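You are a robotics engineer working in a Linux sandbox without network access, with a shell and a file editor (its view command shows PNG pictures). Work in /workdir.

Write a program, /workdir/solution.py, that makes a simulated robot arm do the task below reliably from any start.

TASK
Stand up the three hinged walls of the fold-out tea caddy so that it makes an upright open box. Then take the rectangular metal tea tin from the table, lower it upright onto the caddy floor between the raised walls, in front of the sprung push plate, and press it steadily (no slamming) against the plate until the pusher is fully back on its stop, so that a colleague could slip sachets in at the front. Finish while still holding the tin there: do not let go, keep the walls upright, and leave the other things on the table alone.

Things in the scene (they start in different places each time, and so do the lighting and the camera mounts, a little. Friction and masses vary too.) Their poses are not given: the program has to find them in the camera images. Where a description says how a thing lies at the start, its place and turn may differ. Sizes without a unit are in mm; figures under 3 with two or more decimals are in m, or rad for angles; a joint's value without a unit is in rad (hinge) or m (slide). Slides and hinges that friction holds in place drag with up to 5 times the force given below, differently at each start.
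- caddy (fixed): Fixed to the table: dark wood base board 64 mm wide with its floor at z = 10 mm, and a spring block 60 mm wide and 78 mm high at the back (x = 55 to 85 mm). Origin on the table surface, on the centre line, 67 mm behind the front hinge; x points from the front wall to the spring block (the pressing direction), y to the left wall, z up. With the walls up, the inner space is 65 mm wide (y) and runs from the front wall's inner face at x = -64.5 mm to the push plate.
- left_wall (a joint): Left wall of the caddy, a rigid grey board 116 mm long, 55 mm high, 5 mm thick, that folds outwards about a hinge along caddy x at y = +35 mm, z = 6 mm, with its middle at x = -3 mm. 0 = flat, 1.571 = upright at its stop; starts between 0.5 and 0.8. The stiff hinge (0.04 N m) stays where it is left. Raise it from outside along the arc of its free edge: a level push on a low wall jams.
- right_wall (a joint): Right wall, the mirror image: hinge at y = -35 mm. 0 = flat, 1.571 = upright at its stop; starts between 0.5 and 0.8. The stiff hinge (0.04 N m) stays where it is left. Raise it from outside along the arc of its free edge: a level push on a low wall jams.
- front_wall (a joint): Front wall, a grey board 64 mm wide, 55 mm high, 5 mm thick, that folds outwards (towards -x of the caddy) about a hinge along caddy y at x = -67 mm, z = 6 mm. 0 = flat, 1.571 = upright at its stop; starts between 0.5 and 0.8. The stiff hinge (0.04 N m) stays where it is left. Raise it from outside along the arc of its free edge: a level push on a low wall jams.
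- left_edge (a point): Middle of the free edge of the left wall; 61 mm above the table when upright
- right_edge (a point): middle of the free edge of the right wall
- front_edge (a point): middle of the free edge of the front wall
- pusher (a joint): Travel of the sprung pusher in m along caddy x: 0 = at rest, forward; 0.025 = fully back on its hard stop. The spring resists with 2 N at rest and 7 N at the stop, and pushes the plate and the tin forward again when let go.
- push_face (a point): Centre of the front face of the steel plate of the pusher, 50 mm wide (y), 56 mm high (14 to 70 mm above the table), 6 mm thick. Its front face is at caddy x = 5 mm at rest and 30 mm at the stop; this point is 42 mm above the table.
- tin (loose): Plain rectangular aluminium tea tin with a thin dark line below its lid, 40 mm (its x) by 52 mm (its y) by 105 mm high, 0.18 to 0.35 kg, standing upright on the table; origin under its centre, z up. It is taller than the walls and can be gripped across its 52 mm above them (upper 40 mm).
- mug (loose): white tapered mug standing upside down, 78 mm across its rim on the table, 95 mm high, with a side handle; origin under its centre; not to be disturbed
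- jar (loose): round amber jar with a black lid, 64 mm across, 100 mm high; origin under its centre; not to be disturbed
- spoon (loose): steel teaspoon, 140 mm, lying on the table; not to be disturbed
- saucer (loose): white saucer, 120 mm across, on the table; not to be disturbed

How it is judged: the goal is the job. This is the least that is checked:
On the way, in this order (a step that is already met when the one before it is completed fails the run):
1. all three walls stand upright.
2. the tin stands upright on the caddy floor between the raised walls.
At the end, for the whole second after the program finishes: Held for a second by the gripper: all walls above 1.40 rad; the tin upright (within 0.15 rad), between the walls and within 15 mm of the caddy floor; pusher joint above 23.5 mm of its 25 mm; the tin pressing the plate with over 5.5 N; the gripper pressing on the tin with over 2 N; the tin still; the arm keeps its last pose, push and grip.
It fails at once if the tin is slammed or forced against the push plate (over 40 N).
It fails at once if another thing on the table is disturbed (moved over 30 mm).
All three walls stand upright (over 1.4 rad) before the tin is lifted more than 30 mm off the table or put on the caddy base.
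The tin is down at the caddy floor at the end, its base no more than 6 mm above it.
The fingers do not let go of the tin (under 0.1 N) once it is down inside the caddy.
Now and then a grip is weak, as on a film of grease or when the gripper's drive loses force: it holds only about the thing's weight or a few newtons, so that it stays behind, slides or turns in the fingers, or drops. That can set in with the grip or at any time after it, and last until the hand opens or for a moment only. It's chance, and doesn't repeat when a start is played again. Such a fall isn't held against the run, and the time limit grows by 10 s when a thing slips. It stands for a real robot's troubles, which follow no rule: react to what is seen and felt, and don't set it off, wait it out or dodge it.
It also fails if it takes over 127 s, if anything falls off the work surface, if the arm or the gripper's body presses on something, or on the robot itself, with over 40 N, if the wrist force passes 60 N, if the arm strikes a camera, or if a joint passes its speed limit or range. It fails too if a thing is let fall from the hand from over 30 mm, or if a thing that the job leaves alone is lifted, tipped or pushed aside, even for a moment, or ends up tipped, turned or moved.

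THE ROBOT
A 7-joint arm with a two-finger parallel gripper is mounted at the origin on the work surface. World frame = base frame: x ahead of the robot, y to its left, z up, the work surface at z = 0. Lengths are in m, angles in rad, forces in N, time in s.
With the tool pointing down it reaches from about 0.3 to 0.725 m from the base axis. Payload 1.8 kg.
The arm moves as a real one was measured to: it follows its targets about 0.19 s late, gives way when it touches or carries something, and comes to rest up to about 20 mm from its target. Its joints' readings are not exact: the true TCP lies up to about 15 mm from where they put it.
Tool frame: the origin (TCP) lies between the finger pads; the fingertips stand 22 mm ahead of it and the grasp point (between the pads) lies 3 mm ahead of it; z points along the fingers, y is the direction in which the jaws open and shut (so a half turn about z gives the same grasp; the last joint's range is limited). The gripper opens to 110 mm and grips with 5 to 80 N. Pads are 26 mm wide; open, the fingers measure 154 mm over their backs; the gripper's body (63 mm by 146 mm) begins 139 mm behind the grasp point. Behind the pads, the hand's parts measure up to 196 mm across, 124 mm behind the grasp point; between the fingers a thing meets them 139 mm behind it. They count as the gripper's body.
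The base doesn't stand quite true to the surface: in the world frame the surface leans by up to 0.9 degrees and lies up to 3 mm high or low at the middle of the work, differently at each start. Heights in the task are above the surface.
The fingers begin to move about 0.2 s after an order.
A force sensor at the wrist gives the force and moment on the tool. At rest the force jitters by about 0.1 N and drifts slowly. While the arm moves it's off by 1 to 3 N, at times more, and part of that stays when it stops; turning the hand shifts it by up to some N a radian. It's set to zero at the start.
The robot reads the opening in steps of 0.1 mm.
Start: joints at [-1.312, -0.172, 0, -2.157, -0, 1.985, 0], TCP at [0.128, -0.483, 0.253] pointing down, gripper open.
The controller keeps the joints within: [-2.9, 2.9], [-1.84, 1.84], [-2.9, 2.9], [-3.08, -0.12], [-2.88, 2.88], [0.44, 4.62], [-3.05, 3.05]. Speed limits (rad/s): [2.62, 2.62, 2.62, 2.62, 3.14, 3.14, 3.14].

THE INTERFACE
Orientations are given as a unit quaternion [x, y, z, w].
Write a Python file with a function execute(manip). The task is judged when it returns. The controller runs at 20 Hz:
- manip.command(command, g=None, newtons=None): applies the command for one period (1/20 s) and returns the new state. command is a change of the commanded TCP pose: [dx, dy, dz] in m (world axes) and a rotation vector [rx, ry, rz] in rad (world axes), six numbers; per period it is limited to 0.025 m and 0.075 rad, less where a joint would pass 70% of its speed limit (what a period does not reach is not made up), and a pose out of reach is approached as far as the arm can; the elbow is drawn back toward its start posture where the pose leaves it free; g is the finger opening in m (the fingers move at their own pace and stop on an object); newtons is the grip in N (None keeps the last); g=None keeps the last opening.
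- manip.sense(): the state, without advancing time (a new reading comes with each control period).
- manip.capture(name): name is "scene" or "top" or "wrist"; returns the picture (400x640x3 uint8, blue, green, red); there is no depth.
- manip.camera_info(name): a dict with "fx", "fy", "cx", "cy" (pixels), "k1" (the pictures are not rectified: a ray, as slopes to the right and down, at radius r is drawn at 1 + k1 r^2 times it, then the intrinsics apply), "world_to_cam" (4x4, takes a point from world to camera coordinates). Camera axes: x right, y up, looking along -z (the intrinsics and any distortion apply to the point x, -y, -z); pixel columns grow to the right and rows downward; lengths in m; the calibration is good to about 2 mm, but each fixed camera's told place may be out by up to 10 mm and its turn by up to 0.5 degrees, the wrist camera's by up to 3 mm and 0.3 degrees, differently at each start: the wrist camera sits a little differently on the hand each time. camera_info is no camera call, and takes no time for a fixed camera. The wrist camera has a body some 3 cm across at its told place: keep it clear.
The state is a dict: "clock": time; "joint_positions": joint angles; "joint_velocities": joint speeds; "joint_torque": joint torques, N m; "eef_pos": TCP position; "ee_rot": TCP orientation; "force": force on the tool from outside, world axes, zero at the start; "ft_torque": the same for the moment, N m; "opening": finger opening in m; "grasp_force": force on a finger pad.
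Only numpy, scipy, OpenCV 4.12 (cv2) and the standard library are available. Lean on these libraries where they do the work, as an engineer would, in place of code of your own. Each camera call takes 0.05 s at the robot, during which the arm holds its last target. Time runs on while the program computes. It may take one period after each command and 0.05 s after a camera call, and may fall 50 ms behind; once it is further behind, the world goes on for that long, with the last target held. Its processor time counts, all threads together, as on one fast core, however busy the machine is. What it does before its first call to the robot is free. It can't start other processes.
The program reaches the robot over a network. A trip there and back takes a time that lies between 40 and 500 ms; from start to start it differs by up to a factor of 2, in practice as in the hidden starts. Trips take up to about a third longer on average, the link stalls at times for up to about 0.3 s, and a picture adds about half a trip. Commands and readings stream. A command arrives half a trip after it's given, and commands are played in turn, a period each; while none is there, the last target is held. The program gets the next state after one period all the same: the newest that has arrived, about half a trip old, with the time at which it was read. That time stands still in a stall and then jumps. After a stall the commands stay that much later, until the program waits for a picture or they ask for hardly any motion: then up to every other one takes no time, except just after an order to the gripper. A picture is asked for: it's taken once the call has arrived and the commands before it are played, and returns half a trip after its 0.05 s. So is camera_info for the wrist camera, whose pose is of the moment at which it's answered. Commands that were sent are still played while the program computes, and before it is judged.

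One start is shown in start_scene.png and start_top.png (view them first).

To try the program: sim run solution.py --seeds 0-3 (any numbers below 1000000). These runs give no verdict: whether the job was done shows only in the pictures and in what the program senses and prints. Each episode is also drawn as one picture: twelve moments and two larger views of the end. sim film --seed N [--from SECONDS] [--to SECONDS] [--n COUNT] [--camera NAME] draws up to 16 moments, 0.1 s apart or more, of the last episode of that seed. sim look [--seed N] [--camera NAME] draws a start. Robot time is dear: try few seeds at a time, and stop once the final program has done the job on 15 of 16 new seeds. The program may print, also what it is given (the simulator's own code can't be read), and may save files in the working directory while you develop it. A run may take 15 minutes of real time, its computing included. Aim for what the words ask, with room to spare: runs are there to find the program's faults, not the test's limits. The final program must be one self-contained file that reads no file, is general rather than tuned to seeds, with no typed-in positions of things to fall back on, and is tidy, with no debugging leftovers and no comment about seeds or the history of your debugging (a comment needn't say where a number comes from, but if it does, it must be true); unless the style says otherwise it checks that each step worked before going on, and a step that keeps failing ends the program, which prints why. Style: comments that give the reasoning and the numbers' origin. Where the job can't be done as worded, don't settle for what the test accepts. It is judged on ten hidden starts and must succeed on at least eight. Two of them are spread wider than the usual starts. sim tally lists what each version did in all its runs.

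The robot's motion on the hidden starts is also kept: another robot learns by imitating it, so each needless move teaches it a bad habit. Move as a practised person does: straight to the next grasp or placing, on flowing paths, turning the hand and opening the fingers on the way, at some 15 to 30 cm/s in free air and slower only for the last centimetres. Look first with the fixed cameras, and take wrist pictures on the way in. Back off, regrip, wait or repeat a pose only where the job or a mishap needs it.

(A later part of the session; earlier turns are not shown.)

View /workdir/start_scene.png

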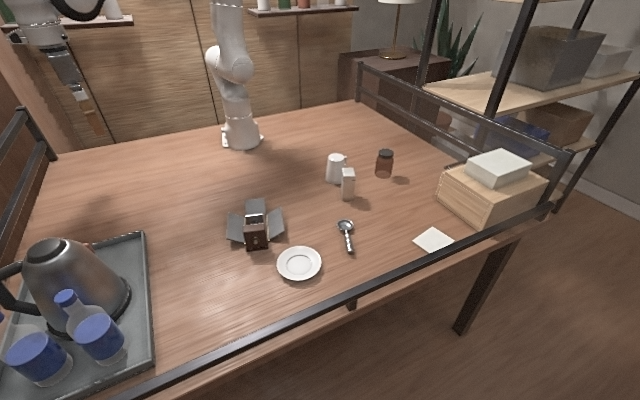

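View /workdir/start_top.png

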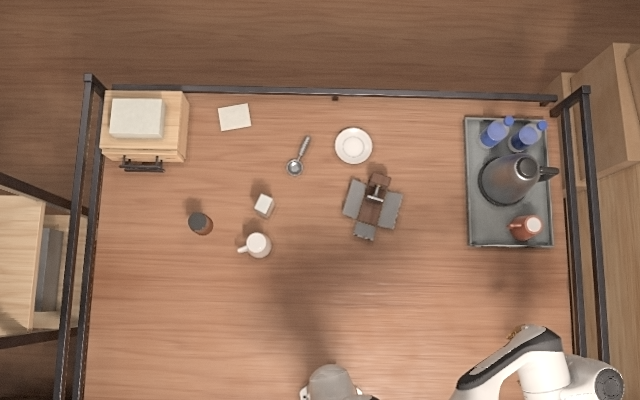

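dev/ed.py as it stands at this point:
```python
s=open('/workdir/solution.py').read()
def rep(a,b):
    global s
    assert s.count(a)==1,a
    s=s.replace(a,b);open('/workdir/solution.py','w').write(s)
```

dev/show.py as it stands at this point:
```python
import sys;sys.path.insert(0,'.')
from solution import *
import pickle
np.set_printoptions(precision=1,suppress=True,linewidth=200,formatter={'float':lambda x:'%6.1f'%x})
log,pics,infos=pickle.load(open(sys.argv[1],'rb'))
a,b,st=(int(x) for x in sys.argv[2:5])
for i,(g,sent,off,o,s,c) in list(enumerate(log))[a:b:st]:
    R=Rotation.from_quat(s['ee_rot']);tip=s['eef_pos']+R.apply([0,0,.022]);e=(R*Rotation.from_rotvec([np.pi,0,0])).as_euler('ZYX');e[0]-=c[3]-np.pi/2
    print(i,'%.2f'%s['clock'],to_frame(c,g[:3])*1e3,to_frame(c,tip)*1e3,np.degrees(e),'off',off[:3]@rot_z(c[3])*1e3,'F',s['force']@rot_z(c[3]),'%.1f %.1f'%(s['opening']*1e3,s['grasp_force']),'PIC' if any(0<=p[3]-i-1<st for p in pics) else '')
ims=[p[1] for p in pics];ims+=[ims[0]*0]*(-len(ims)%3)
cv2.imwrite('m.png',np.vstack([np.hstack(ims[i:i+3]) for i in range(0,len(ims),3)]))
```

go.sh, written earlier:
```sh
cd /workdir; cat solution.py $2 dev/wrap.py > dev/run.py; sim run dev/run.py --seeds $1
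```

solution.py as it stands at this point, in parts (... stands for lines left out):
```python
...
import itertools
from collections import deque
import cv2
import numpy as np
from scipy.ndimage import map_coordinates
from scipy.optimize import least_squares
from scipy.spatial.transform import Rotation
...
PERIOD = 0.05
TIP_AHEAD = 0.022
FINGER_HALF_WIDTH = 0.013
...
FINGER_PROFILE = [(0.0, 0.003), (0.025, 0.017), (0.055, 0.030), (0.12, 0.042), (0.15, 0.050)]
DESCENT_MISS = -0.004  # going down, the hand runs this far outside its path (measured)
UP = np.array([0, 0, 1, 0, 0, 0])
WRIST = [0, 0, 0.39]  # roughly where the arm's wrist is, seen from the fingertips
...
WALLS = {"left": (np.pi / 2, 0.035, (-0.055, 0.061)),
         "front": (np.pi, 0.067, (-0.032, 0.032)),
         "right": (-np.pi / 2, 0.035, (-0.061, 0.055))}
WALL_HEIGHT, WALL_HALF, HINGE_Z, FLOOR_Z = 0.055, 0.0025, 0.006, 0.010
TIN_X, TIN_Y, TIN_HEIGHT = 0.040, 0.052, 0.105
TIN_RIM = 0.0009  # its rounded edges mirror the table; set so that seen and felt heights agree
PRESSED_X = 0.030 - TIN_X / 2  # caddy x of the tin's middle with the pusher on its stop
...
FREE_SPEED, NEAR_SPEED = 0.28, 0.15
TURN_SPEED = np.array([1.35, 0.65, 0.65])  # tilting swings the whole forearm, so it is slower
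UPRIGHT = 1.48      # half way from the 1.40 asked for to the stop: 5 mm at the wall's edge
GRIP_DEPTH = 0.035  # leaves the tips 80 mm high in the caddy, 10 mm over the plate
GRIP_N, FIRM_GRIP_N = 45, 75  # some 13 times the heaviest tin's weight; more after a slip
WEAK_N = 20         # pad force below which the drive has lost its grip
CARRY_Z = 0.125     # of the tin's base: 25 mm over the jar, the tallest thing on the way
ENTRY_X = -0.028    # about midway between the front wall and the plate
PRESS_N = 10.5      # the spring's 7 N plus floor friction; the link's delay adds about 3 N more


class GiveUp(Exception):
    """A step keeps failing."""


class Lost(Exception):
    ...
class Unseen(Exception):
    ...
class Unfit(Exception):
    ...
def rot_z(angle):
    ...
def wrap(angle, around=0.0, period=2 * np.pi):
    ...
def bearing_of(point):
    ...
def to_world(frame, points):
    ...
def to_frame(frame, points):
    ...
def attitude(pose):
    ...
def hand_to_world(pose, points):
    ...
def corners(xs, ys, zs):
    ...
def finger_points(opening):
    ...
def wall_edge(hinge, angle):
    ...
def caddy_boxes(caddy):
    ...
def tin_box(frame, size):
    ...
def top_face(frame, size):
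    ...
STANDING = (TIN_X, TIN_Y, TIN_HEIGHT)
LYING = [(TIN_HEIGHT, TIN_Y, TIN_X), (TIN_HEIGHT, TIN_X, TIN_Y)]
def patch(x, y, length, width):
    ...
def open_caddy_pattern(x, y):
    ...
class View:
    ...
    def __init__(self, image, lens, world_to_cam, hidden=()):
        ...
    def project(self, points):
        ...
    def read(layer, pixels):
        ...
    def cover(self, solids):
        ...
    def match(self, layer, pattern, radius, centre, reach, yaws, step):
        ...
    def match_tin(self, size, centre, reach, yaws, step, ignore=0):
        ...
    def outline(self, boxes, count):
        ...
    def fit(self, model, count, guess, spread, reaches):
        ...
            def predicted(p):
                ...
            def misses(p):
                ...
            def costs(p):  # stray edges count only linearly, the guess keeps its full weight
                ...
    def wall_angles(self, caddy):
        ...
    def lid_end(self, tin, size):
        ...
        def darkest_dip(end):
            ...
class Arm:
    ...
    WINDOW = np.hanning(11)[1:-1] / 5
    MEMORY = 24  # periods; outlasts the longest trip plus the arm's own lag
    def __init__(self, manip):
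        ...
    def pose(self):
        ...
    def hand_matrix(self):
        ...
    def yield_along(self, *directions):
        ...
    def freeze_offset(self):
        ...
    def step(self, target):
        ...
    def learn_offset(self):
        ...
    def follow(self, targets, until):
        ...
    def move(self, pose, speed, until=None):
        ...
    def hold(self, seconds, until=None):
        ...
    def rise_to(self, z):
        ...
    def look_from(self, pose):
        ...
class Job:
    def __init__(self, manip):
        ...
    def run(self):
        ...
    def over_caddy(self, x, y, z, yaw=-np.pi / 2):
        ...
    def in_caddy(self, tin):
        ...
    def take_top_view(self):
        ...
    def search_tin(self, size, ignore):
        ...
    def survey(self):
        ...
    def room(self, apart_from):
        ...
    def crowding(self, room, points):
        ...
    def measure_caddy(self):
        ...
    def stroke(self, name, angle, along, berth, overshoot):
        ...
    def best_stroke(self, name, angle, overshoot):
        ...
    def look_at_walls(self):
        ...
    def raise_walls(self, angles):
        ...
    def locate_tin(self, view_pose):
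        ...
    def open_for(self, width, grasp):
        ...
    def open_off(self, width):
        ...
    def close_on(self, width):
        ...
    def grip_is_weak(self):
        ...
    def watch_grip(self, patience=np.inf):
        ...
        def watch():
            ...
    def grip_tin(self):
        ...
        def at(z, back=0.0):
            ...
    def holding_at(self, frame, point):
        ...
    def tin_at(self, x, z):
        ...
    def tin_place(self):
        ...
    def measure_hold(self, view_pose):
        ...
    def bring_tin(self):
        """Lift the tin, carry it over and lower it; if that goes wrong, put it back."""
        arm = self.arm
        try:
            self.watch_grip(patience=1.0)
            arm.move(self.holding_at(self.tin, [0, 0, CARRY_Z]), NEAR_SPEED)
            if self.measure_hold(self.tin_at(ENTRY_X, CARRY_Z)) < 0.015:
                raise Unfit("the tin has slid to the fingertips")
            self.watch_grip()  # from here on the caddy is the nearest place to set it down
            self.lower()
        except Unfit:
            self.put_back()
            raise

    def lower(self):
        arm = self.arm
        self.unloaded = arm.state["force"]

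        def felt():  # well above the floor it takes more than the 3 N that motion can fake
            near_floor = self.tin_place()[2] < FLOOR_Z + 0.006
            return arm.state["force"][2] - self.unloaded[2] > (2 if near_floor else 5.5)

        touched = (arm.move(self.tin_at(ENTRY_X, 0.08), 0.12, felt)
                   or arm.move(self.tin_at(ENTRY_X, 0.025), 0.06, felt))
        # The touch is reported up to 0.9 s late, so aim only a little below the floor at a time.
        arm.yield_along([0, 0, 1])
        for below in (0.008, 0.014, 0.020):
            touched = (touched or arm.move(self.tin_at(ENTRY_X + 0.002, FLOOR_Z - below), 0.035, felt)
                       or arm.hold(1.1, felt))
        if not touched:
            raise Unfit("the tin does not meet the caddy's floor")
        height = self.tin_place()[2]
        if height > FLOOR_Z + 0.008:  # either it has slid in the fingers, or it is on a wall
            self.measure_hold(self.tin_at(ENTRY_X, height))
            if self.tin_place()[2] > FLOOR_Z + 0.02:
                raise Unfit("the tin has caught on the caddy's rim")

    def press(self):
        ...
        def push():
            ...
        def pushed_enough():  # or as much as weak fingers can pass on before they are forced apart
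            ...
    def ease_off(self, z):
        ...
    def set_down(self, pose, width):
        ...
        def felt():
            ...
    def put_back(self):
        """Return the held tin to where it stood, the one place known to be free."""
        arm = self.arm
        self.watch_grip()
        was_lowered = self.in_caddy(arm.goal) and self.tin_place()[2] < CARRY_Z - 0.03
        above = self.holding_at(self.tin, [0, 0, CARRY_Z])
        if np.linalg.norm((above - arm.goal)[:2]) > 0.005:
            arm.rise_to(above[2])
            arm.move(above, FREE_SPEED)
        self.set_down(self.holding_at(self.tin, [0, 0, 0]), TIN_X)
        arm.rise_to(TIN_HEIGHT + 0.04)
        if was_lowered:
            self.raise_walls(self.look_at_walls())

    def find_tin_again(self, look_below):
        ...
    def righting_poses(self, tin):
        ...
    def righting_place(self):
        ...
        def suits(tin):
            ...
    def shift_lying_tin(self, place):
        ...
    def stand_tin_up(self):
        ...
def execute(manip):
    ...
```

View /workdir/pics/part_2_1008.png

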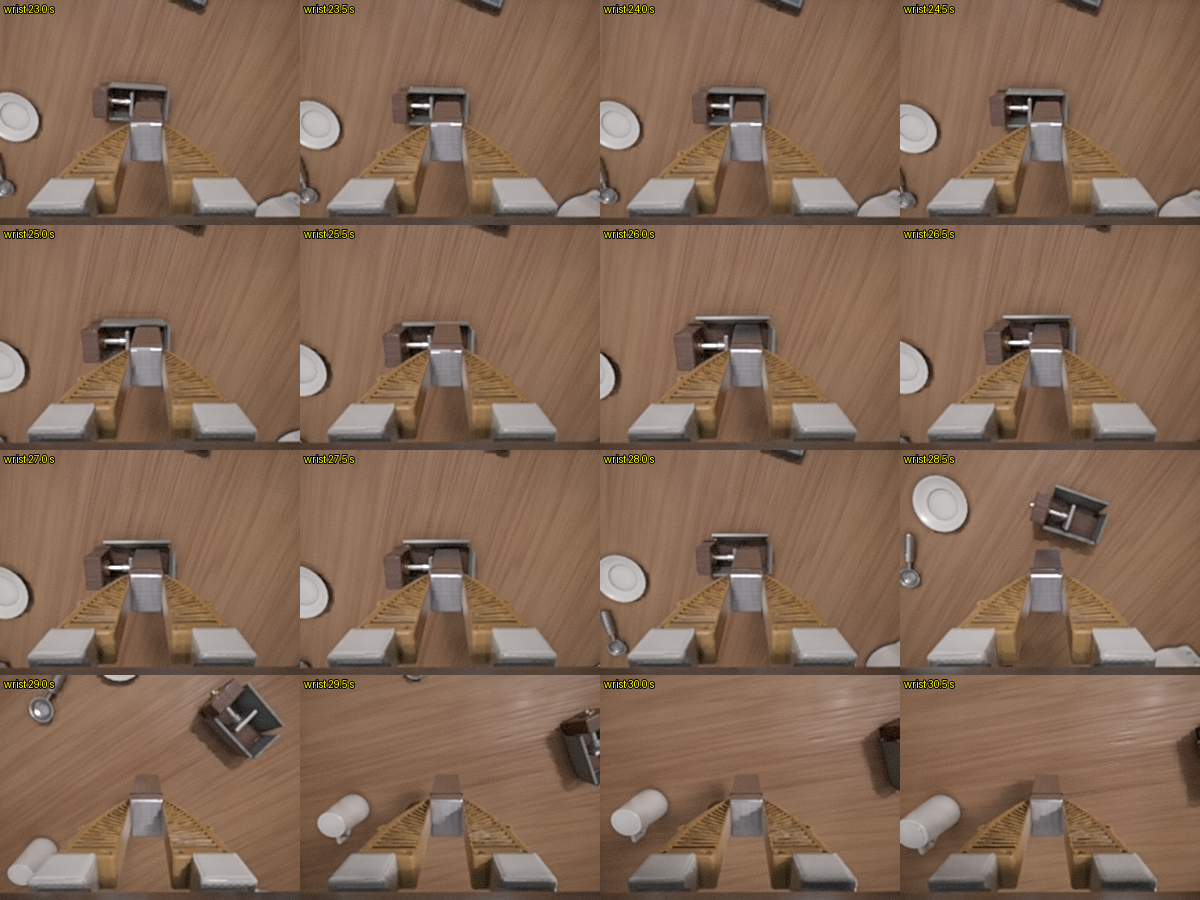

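```bash
cd /workdir; cat > dev/ed7.py <<'E'
from ed import *
rep('''            if self.measure_hold(self.tin_at(ENTRY_X, CARRY_Z)) < 0.015:
                raise Unfit("the tin has slid to the fingertips")
''','''            arm.move(self.tin_at(ENTRY_X, CARRY_Z), FREE_SPEED)
            # The joints' friction shifts the hand by some 4 mm as a descent begins, so the tin
            # is looked at and lined up after that, just over the rim.
            if self.measure_hold(self.tin_at(ENTRY_X, ENTRY_Z)) < 0.015:
                raise Unfit("the tin has slid to the fingertips")
''')
rep('''        touched = (arm.move(self.tin_at(ENTRY_X, 0.08), 0.12, felt)
                   or arm.move(self.tin_at(ENTRY_X, 0.025), 0.06, felt))
''','''        def centred():  # there are 6.5 mm to spare on each side
            return abs(self.tin_place()[1] - self.centre_y) < 0.0025

        aligned = centred()
        arm.move(self.tin_at(ENTRY_X, ENTRY_Z - 0.012), 0.04)
        if not aligned:
            arm.hold(2.5, centred)
        touched = arm.move(self.tin_at(ENTRY_X, 0.025), 0.06, felt)
''')
rep('''PRESS_N = 10.5 ''','''ENTRY_Z = 0.085     # still over the walls if the tin has slid 20 mm down in the fingers
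PRESS_N = 10.5 ''')
rep("self.tin_place()[2] < CARRY_Z - 0.03","self.tin_place()[2] < ENTRY_Z - 0.01")
E
python3 dev/ed7.py; cat > dev/rim.py <<'E'
import sys,glob;sys.path.insert(0,'.')
from solution import *
import pickle
np.set_printoptions(precision=1,suppress=True,linewidth=200)
for f in sorted(glob.glob('data/r_*')):
    log,pics,infos=pickle.load(open(f,'rb'));i=pics[4][3];c=log[-1][5];out=[]
    g=to_frame(c,log[i+12][0][:3])
    for l in log[i:i+110:5]:
        s=l[4];R=Rotation.from_quat(s['ee_rot']);b=to_frame(c,s['eef_pos']+R.apply([0,0,.022+.074]));out.append('%d:%.1f'%(b[2]*1e3,(b[1]-g[1])*1e3))
    print(f,round(c[3]-bearing_of(c),2),' '.join(out))
E
rm data/r_*; sh dev/go.sh 1008,44,35,2 | grep -v -e match -e drawn; python3 dev/rim.py
```

```text
seed 1008: ran (31.25 s, 0.12 s of it while the program computed)
  peaks (forces smoothed over 0.04 s; joint_speed as a share of its limit): {'wrist_N': 13.97, 'joint_speed': 0.52}
  printed:
      wall_angles [1.55 1.55 1.59]
      measure_hold [-0.0042  0.0014 -0.0761]
      lower [-0.0263  0.001   0.0074]
    Done: holding the tin against the pusher's stop with 13.9 N.
      press (array([0.0063, 0.0036, 0.0083]), array([ 0.0142, -0.0281]), array([-13.8931,   0.4572,   6.6966]))
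    /workdir/data/r_527_-193.pkl
seed 44: ran (36.27 s, 0.14 s of it while the program computed)
  peaks (forces smoothed over 0.04 s; joint_speed as a share of its limit): {'wrist_N': 13.54, 'joint_speed': 0.51}
  printed:
      wall_angles [1.52 1.55 1.61]
      measure_hold [-0.0042  0.0024 -0.0783]
      lower [-0.0256  0.002   0.0077]
    Done: holding the tin against the pusher's stop with 13.1 N.
      press (array([0.0078, 0.0026, 0.0091]), array([ 0.0061, -0.0355]), array([-13.0853,   1.8563,   4.6658]))
    /workdir/data/r_599_-253.pkl
seed 35: ran (57.11 s, 0.13 s of it while the program computed)
  peaks (forces smoothed over 0.04 s; joint_speed as a share of its limit): {'wrist_N': 15.61, 'joint_speed': 0.51}
  printed:
      wall_angles [1.55 1.54 1.59]
      measure_hold [ 0.0008 -0.0012 -0.0771]
      measure_hold [ 0.0011 -0.0007 -0.0764]
      wall_angles [1.53 1.57 1.59]
    Starting over with the tin: the tin has caught on the caddy's rim
      measure_hold [ 0.0014 -0.0006 -0.0725]
      lower [-0.0243  0.0036  0.0127]
    Done: holding the tin against the pusher's stop with 13.7 N.
      press (array([0.0059, 0.0027, 0.014 ]), array([ 0.0069, -0.0358]), array([-13.6964,   1.7395,   4.7081]))
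    /workdir/data/r_591_-228.pkl
seed 2: ran (34.8 s, 0.14 s of it while the program computed)
  peaks (forces smoothed over 0.04 s; joint_speed as a share of its limit): {'wrist_N': 15.4, 'joint_speed': 0.46}
  printed:
      wall_angles [1.53 1.54 1.6 ]
      measure_hold [-0.0045 -0.0005 -0.0719]
      lower [-0.0241  0.0016  0.0089]
    Done: holding the tin against the pusher's stop with 14.2 N.
      press (array([0.004 , 0.0009, 0.0103]), array([-0.0016, -0.0511]), array([-14.1598,  -0.1347,   5.8362]))
    /workdir/data/r_691_-172.pkl
4 run
data/r_527_-193.pkl 0.69 78:0.1 78:0.2 78:-0.7 73:-3.0 59:-1.4 47:0.1 34:0.7 22:0.8 15:0.6 9:-0.1 9:-0.2 9:-0.2 9:0.3 9:2.6 9:2.6 9:2.5 10:2.4 10:2.4 10:2.7 10:2.7 10:2.6 10:2.5
data/r_591_-228.pkl 0.67 74:4.9 74:5.3 74:5.4 75:1.9 75:0.0 75:0.6 74:0.5 65:2.0 62:-0.2 61:-3.5 61:-4.2 60:-2.1 59:-0.2 59:-0.2 59:-0.2 70:0.6 107:2.9 135:22.8 138:80.0 136:167.7 136:236.8 136:305.7
data/r_599_-253.pkl 0.72 73:13.4 73:13.7 73:14.0 75:8.1 77:4.2 77:5.1 77:5.2 77:4.7 76:4.5 77:3.6 77:2.5 77:2.1 77:2.1 75:1.5 63:-0.7 47:-1.3 31:-1.3 23:-0.8 14:-0.5 12:-1.0 12:-1.0 12:-1.0
data/r_691_-172.pkl 0.04 74:5.2 73:5.8 74:6.9 74:4.8 73:4.2 73:4.6 72:4.4 72:4.1 72:3.8 72:2.6 72:1.6 71:1.3 70:1.3 63:1.1 47:0.5 30:-0.0 19:-0.3 11:-0.2 6:-0.3 6:-0.3 6:-0.3 6:-0.2
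```

```bash
cd /workdir; python3 - <<'E'
import pickle
for f in ['591_-228','599_-253']: print([p[3] for p in pickle.load(open(f'data/r_{f}.pkl','rb'))[1]])
E
python3 dev/show.py data/r_599_-253.pkl 425 530 3;python3 dev/show.py data/r_591_-228.pkl 420 520 2; python3 - <<'E'
import pickle,cv2,numpy as np
p=pickle.load(open('data/r_591_-228.pkl','rb'))[1];q=pickle.load(open('data/r_527_-193.pkl','rb'))[1]
cv2.imwrite('m.png',np.vstack([np.hstack([cv2.resize(x[1][120:320,210:410],None,fx=4,fy=4,interpolation=cv2.INTER_CUBIC) for x in r]) for r in((p[4],p[5]),(p[-1],q[4]))]))
E
```

View /workdir/m.png

```text
[0, 57, 282, 340, 460, 519, 704, 762, 885]
[0, 56, 277, 339, 471]
425 23.25 [  65.0  307.9  194.4] [ 145.5  515.0  185.0] [  66.2    0.6   -1.1] off [  -3.6   -5.0   -2.4] F [   1.0   -1.7   -2.3] 37.5 45.0 
428 23.38 [  52.9  268.1  194.6] [ 133.9  479.0  186.0] [  62.0    0.6   -1.3] off [  -3.6   -5.0   -2.4] F [  -1.2   -0.6   -3.0] 37.5 45.0 
431 23.54 [  40.8  228.3  194.9] [ 117.4  434.4  186.9] [  56.5    0.6   -1.4] off [  -3.6   -5.0   -2.4] F [  -0.8   -0.5   -0.5] 37.5 45.0 
434 23.71 [  28.6  188.5  195.1] [ 101.0  390.5  187.2] [  51.0    0.5   -1.4] off [  -3.6   -5.0   -2.4] F [  -0.7   -0.2   -3.3] 37.5 45.0 
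437 23.83 [  16.5  148.7  195.3] [  89.0  357.4  187.3] [  46.8    0.5   -1.4] off [  -3.6   -5.0   -2.4] F [  -1.0   -0.7   -2.8] 37.5 45.0 
440 24.01 [   4.4  108.9  195.5] [  72.4  311.0  187.4] [  41.0    0.5   -1.4] off [  -3.6   -5.0   -2.4] F [  -0.3   -0.2   -3.0] 37.5 45.0 
443 24.03 [  -7.8   69.1  195.8] [  70.1  304.4  187.4] [  40.2    0.5   -1.4] off [  -3.6   -5.0   -2.4] F [  -0.6   -0.5   -4.3] 37.5 45.0 
446 24.31 [ -19.9   29.3  196.0] [  44.4  232.3  187.9] [  31.1    0.3   -1.4] off [  -3.6   -5.0   -2.4] F [   1.2    2.3   -4.7] 37.5 45.0 
449 24.45 [ -28.0    2.8  181.2] [  30.3  196.3  188.3] [  26.5    0.2   -1.3] off [  -3.6   -5.0   -2.4] F [   0.4    2.3   -3.1] 37.5 45.0 
452 24.61 [ -28.0    2.8  168.7] [  12.4  158.0  188.9] [  21.2    0.2   -1.0] off [  -3.6   -5.0   -2.4] F [   1.7   -0.8   -5.9] 37.5 45.0 
455 24.75 [ -28.0    2.8  156.2] [  -2.0  123.7  190.1] [  16.6    0.1   -0.7] off [  -3.6   -5.0   -2.4] F [   0.3    0.3   -2.4] 37.5 45.0 
458 24.89 [ -28.0    2.8  156.2] [ -13.4   87.7  191.0] [  11.9   -0.1   -0.3] off [  -3.6   -5.0   -2.4] F [  -1.7   -0.4   -2.2] 37.5 45.0 
461 25.05 [ -28.0    2.8  156.2] [ -24.4   47.0  190.1] [   6.8   -0.5    0.2] off [  -3.6   -5.0   -2.4] F [   1.8   -2.0   -2.1] 37.5 45.0 
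464 25.20 [ -28.0    2.8  156.2] [ -34.5   17.9  183.2] [   3.4   -0.5    0.0] off [  -3.6   -5.0   -2.4] F [   0.4   -0.8   -2.8] 37.5 45.0 
467 25.34 [ -28.0    2.8  156.2] [ -40.1    7.6  169.6] [   2.0   -0.1   -0.6] off [  -3.6   -5.0   -2.4] F [  -1.7   -1.5   -4.4] 37.5 45.0 
470 25.51 [ -28.0    2.8  156.2] [ -37.0    8.0  154.8] [   1.8    0.1   -1.0] off [  -3.6   -5.0   -2.4] F [   0.1   -0.4   -4.5] 37.5 45.0 PIC
473 26.26 [ -29.7    3.5  149.4] [ -31.2   11.0  147.2] [   1.5    0.7   -0.6] off [  -5.0    1.3  -11.2] F [  -0.3   -0.7   -3.2] 37.5 45.0 
476 26.38 [ -30.4   -1.7  151.3] [ -31.0   11.2  147.2] [   1.5    0.7   -0.5] off [  -5.5    1.9  -11.2] F [  -0.2   -0.7   -3.3] 37.5 45.0 
479 26.54 [ -30.4   -1.7  151.3] [ -30.4   11.5  147.1] [   1.5    0.7   -0.5] off [  -5.8    2.3  -11.3] F [  -0.3   -0.0   -3.6] 37.5 45.0 
482 26.69 [ -30.4   -1.7  151.3] [ -29.8   10.7  147.5] [   1.2    0.8   -0.3] off [  -5.8    2.7  -11.3] F [  -0.3   -0.5   -3.3] 37.5 45.0 
485 26.85 [ -30.4   -1.7  151.3] [ -29.6    7.1  149.2] [   0.7    0.6    0.1] off [  -5.7    2.9  -11.2] F [  -0.2    0.0   -3.5] 37.5 45.0 
488 26.99 [ -30.4   -1.7  151.3] [ -29.9    3.4  150.9] [   0.2    0.5    0.4] off [  -5.7    3.0  -11.0] F [  -0.1   -0.4   -3.8] 37.5 45.0 
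491 27.14 [ -30.4   -1.7  151.3] [ -29.9    1.8  151.8] [  -0.1    0.5    0.6] off [  -5.7    3.2  -10.8] F [  -0.1   -0.8   -3.5] 37.5 45.0 
494 27.31 [ -30.4   -1.7  151.3] [ -29.1    2.3  151.8] [  -0.1    0.6    0.6] off [  -5.6    3.3  -10.6] F [  -0.1   -0.4   -3.6] 37.5 45.0 
497 27.45 [ -30.4   -1.7  151.3] [ -28.8    2.8  151.6] [  -0.0    0.6    0.5] off [  -5.3    3.5  -10.4] F [  -0.2   -0.6   -3.6] 37.5 45.0 
500 27.59 [ -30.4   -1.7  151.3] [ -28.7    2.9  151.4] [   0.0    0.5    0.5] off [  -5.1    3.5  -10.3] F [   0.0   -0.6   -3.5] 37.5 45.0 
503 27.76 [ -30.4   -1.7  151.3] [ -28.9    2.7  151.3] [   0.1    0.4    0.4] off [  -5.0    3.7  -10.3] F [  -0.3   -0.1   -3.1] 37.5 45.0 
506 27.91 [ -30.4   -1.7  151.3] [ -29.2    2.5  151.1] [   0.1    0.4    0.3] off [  -4.8    4.4  -10.5] F [  -0.2   -0.1   -3.3] 37.5 45.0 
509 28.05 [ -30.4   -1.7  151.3] [ -29.3    2.4  151.0] [   0.1    0.4    0.3] off [  -4.7    5.1  -10.8] F [   0.1   -0.0   -3.3] 37.5 45.0 
512 28.18 [ -30.4   -1.7  151.3] [ -29.5    2.2  151.0] [   0.1    0.4    0.3] off [  -4.7    5.6  -11.0] F [  -0.1   -0.1   -3.0] 37.5 45.0 
515 28.34 [ -30.4   -1.7  151.3] [ -29.7    1.6  151.2] [   0.0    0.4    0.3] off [  -4.7    5.9  -11.0] F [  -0.3   -0.3   -3.3] 37.5 45.0 
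518 28.49 [ -30.4   -1.7  151.3] [ -29.8    0.9  151.4] [  -0.0    0.3    0.3] off [  -4.8    6.1  -10.9] F [  -0.2   -0.2   -3.7] 37.5 45.0 
521 28.66 [ -30.4   -1.7  151.3] [ -29.9    0.4  151.7] [  -0.1    0.3    0.3] off [  -4.8    6.0  -10.8] F [   0.0   -0.6   -4.1] 37.5 45.0 
524 28.80 [ -30.4   -1.7  142.3] [ -29.9    0.1  151.9] [  -0.1    0.3    0.3] off [  -4.7    6.0  -10.6] F [  -0.2   -0.7   -3.8] 37.5 45.0 
527 28.94 [ -30.4   -1.7  133.3] [ -29.8    0.0  151.9] [  -0.0    0.2    0.3] off [  -4.5    6.1  -10.4] F [  -0.3   -0.6   -3.8] 37.5 45.0 
420 23.54 [  30.1  227.9  198.4] [  91.5  425.0  191.6] [ -31.6   -1.4   -0.5] off [  -1.4   -3.0   -2.3] F [  -0.6   -0.4   -2.5] 38.1 44.9 
422 23.63 [  23.3  201.1  198.1] [  83.1  399.5  191.6] [ -29.9   -1.5   -0.8] off [  -1.4   -3.0   -2.3] F [   1.0    1.6   -3.2] 38.1 44.9 
424 23.73 [  16.5  174.2  197.9] [  74.8  373.9  192.0] [ -28.1   -1.4   -1.0] off [  -1.4   -3.0   -2.3] F [  -2.4   -0.6   -6.3] 38.1 44.9 
426 23.82 [   9.6  147.4  197.7] [  68.1  353.0  192.2] [ -26.5   -1.4   -1.1] off [  -1.4   -3.0   -2.3] F [   0.2    0.4   -4.3] 38.1 44.9 
428 23.94 [   2.8  120.5  197.5] [  58.1  320.7  192.2] [ -24.1   -1.3   -1.3] off [  -1.4   -3.0   -2.3] F [  -1.3   -0.5   -1.2] 38.1 44.9 
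430 24.04 [  -4.1   93.7  197.3] [  50.1  294.0  192.1] [ -22.2   -1.2   -1.4] off [  -1.4   -3.0   -2.3] F [   0.2    0.8   -2.4] 38.7 23.0 
432 24.12 [ -10.9   66.9  197.0] [  44.0  273.7  191.9] [ -20.8   -1.1   -1.5] off [  -1.4   -3.0   -2.3] F [  -1.6    0.6   -3.1] 37.5 45.0 
434 24.21 [ -17.7   40.0  196.8] [  36.6  249.1  191.5] [ -19.0   -1.0   -1.6] off [  -1.4   -3.0   -2.3] F [   0.7    1.1   -5.0] 37.5 45.0 
436 24.34 [ -24.6   13.2  196.6] [  25.5  213.9  191.5] [ -16.5   -0.8   -1.6] off [  -1.4   -3.0   -2.3] F [   0.6    0.0   -3.8] 37.5 45.0 
438 24.43 [ -28.0   -0.2  181.5] [  17.9  192.6  191.7] [ -14.9   -0.6   -1.6] off [  -1.4   -3.0   -2.3] F [   0.4   -1.0   -2.8] 37.5 45.0 
440 24.50 [ -28.0   -0.2  173.2] [  10.4  173.9  191.8] [ -13.5   -0.5   -1.6] off [  -1.4   -3.0   -2.3] F [   0.7   -0.8   -0.7] 37.5 45.0 
442 24.60 [ -28.0   -0.2  164.8] [   0.2  149.6  192.1] [ -11.6   -0.3   -1.5] off [  -1.4   -3.0   -2.3] F [  -0.8    0.0   -1.5] 37.5 45.0 
444 24.74 [ -28.0   -0.2  156.5] [ -11.6  114.3  192.6] [  -8.9   -0.0   -1.2] off [  -1.4   -3.0   -2.3] F [   0.8    0.7   -3.1] 37.5 45.0 
446 24.84 [ -28.0   -0.2  156.5] [ -18.2   88.5  192.6] [  -7.0   -0.0   -1.0] off [  -1.4   -3.0   -2.3] F [   0.3    0.5   -2.6] 37.5 45.0 
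448 24.89 [ -28.0   -0.2  156.5] [ -21.2   75.3  192.5] [  -6.0   -0.0   -0.8] off [  -1.4   -3.0   -2.3] F [   0.8    0.1   -3.5] 37.5 45.0 
450 24.99 [ -28.0   -0.2  156.5] [ -26.8   49.1  191.6] [  -4.2   -0.1   -0.6] off [  -1.4   -3.0   -2.3] F [   0.2    0.1   -2.4] 37.5 45.0 
452 25.12 [ -28.0   -0.2  156.5] [ -34.1   21.1  187.2] [  -2.4   -0.1   -0.5] off [  -1.4   -3.0   -2.3] F [   1.0   -1.8   -2.7] 37.5 45.0 
454 25.21 [ -28.0   -0.2  156.5] [ -39.2    8.5  180.2] [  -1.6    0.1   -0.9] off [  -1.4   -3.0   -2.3] F [  -0.5   -3.0   -2.1] 37.5 45.0 
456 25.34 [ -28.0   -0.2  156.5] [ -42.0    1.9  166.6] [  -1.0    0.4   -1.4] off [  -1.4   -3.0   -2.3] F [  -1.3   -0.6   -3.4] 37.5 45.0 
458 25.43 [ -28.0   -0.2  156.5] [ -40.4    2.2  158.9] [  -0.7    0.5   -1.7] off [  -1.4   -3.0   -2.3] F [  -0.1   -0.8   -3.6] 37.5 45.0 PIC
460 26.12 [ -29.9    2.8  148.9] [ -34.2    5.6  148.3] [  -0.2    1.0   -1.5] off [  -4.9    0.5  -10.5] F [  -0.2   -0.1   -3.0] 37.5 45.0 
462 26.23 [ -26.8    1.9  150.1] [ -34.1    5.8  148.3] [  -0.2    1.0   -1.5] off [  -5.4    0.9  -10.5] F [  -0.3   -0.0   -3.0] 37.5 45.0 
464 26.32 [ -26.8    1.9  150.1] [ -33.9    5.9  148.3] [  -0.2    1.0   -1.5] off [  -5.8    1.3  -10.5] F [  -0.0   -0.2   -3.3] 37.5 45.0 
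466 26.43 [ -26.8    1.9  150.1] [ -33.8    6.0  148.3] [  -0.2    1.0   -1.5] off [  -6.1    1.6  -10.5] F [  -0.1   -0.1   -3.3] 37.5 45.0 
468 26.52 [ -26.8    1.9  150.1] [ -33.7    6.1  148.3] [  -0.2    1.0   -1.4] off [  -6.3    1.9  -10.5] F [  -0.2    0.0   -3.3] 37.5 45.0 
470 26.62 [ -26.8    1.9  150.1] [ -33.3    6.1  148.2] [  -0.2    1.0   -1.4] off [  -6.5    2.2  -10.5] F [  -0.1   -0.0   -3.2] 37.5 45.0 
472 26.71 [ -26.8    1.9  150.1] [ -32.0    5.6  148.4] [  -0.1    0.9   -1.2] off [  -6.5    2.4  -10.5] F [  -0.7    0.0   -3.3] 37.5 45.0 
474 26.82 [ -26.8    1.9  150.1] [ -29.3    4.1  148.9] [  -0.1    0.7   -0.7] off [  -6.4    2.5  -10.5] F [  -0.5   -0.3   -3.9] 37.5 45.0 
476 26.90 [ -26.8    1.9  147.1] [ -27.0    2.7  149.4] [  -0.1    0.4   -0.4] off [  -6.3    2.5  -10.6] F [  -0.1   -0.9   -4.1] 37.5 45.0 
478 27.02 [ -26.8    1.9  141.1] [ -24.8    1.7  149.8] [  -0.0    0.3   -0.0] off [  -6.2    2.5  -10.6] F [  -0.2    0.3   -3.3] 37.5 45.0 
480 27.12 [ -26.8    1.9  135.1] [ -24.2    1.6  149.8] [  -0.0    0.3    0.1] off [  -5.8    2.4  -10.7] F [  -0.5    0.4   -3.6] 37.5 45.0 
482 27.19 [ -26.8    1.9  129.1] [ -24.0    1.7  149.8] [  -0.0    0.3    0.1] off [  -5.4    2.4  -10.7] F [  -0.5    0.4   -3.4] 37.5 45.0 
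484 27.32 [ -26.8    1.9  123.1] [ -23.8    2.0  149.6] [  -0.0    0.4    0.2] off [  -5.1    2.3  -10.7] F [  -0.4    0.1   -3.4] 37.5 45.0 
486 27.43 [ -26.8    1.9  117.1] [ -23.5    2.0  149.6] [  -0.0    0.4    0.3] off [  -4.8    2.3  -10.8] F [  -0.0    0.3   -3.5] 37.5 45.0 
488 27.52 [ -26.8    1.9  111.1] [ -23.0    2.0  149.6] [  -0.0    0.5    0.4] off [  -4.5    2.3  -10.8] F [  -0.4    0.2   -3.2] 37.5 45.0 
490 27.62 [ -26.8    1.9  105.1] [ -22.5    1.9  148.8] [  -0.0    0.4    0.5] off [  -4.1    2.3  -10.9] F [  -0.1    0.3   -3.2] 37.5 45.0 
492 27.68 [ -26.6    1.9  100.3] [ -22.4    2.0  147.3] [  -0.0    0.4    0.6] off [  -3.7    2.3  -11.1] F [  -0.2   -0.0   -2.8] 37.5 45.0 
494 27.81 [ -26.3    1.9   96.8] [ -23.2    2.9  142.2] [  -0.0    0.4    0.7] off [  -3.4    2.4  -11.1] F [  -0.1   -0.1   -3.4] 37.5 45.0 
496 27.91 [ -26.0    1.9   93.2] [ -23.4    2.7  137.6] [  -0.0    0.3    0.7] off [  -3.2    2.6  -11.2] F [  -1.7   -1.8    5.6] 37.5 45.0 
498 28.02 [ -26.4    1.9  116.7] [ -23.5    2.1  137.3] [  -0.1    0.3    0.8] off [  -3.0    2.6  -11.2] F [  -1.7   -0.2    5.9] 37.5 45.0 
500 28.12 [ -26.5    1.9  125.1] [ -23.5    1.4  136.9] [  -0.1    0.3    0.9] off [  -2.9    2.6  -11.2] F [  -2.0   -0.3    8.8] 37.5 45.0 
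502 28.23 [ -26.7    1.9  133.4] [ -23.6    0.1  136.2] [  -0.2    0.1    1.0] off [  -2.7    2.4  -11.2] F [  -2.3   -0.6   11.3] 37.5 45.0 
504 28.31 [ -26.8    1.9  137.5] [ -23.7   -0.9  135.7] [  -0.2    0.0    1.1] off [  -2.6    2.1  -11.2] F [  -3.1   -0.6   13.4] 37.5 45.1 
506 28.43 [ -26.8    1.9  137.5] [ -23.7   -2.0  135.1] [  -0.2   -0.1    1.2] off [  -2.6    1.7  -11.2] F [  -3.1   -0.5   15.1] 37.5 45.1 
508 28.49 [ -26.8    1.9  137.5] [ -23.7   -2.1  135.1] [  -0.1   -0.1    1.2] off [  -2.5    1.2  -11.2] F [  -3.1    0.0   15.2] 37.5 45.1 
510 28.58 [ -26.8    1.9  137.5] [ -23.5   -2.0  135.3] [  -0.1   -0.2    1.2] off [  -2.4    1.0  -10.9] F [  -3.7    1.3   12.4] 37.5 45.1 
512 28.71 [ -26.8    1.9  137.5] [ -22.6   -1.3  136.2] [   0.1   -0.2    1.3] off [  -2.4    1.0  -10.9] F [  -0.7    2.2   -1.9] 37.5 45.0 
514 28.74 [ -26.8    1.9  137.5] [ -22.4   -0.9  135.8] [   0.2   -0.2    1.2] off [  -2.4    1.0  -10.9] F [  -0.0   -0.7   -2.9] 37.5 45.0 
516 28.83 [ -26.8    1.9  137.5] [ -22.4    1.2  133.6] [   0.4   -0.1    1.0] off [  -2.4    1.0  -10.9] F [   0.8    0.3   -3.8] 37.5 45.0 
518 29.02 [ -26.8    1.9  137.5] [ -21.9    2.2  133.0] [   0.6   -0.1    0.9] off [  -2.4    1.0  -10.9] F [  -0.4   -1.0   -3.6] 37.5 45.0 PIC
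```

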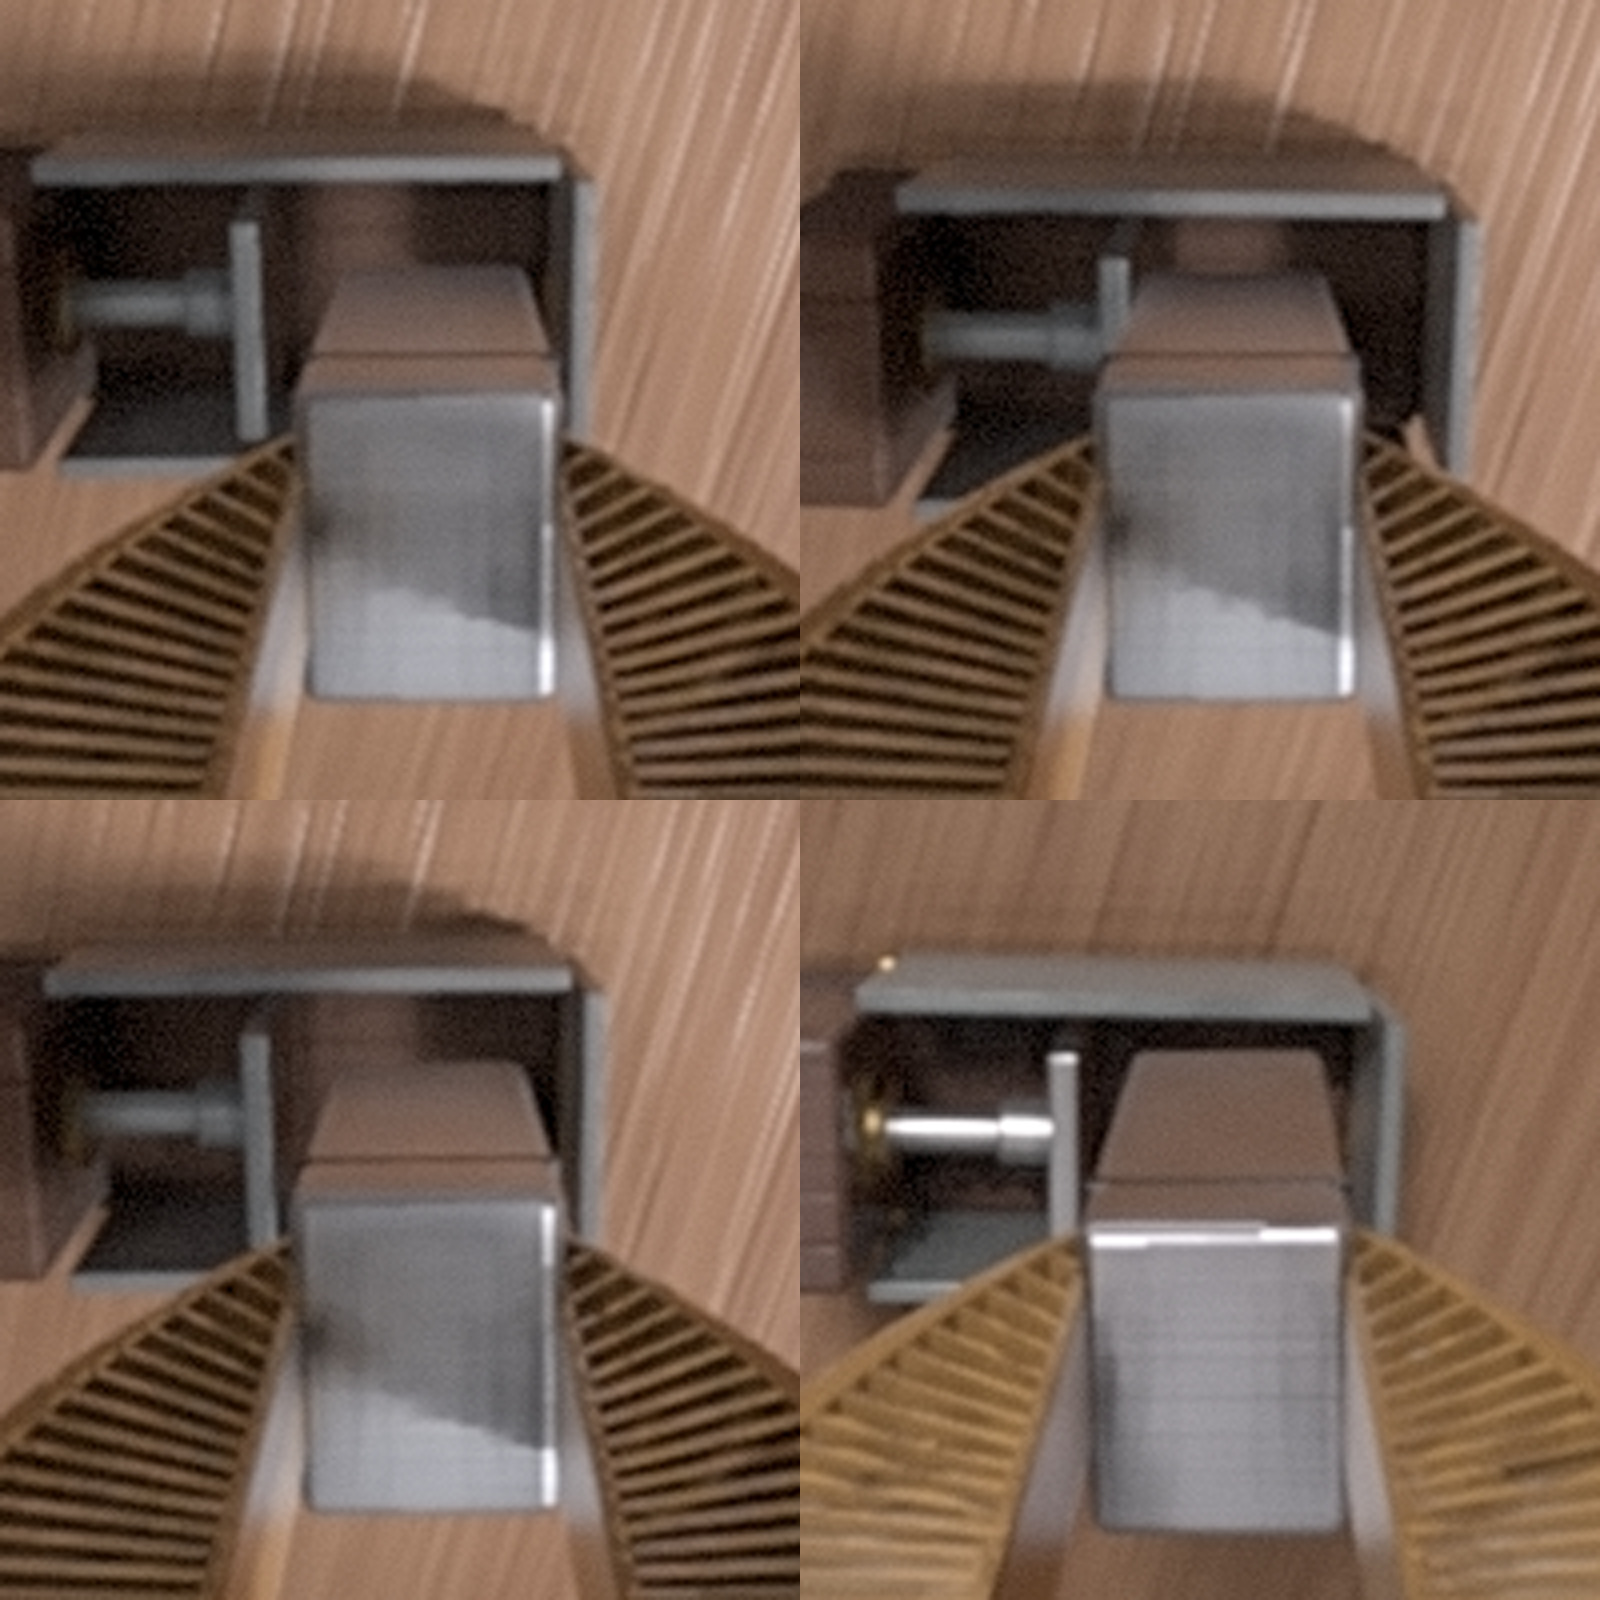

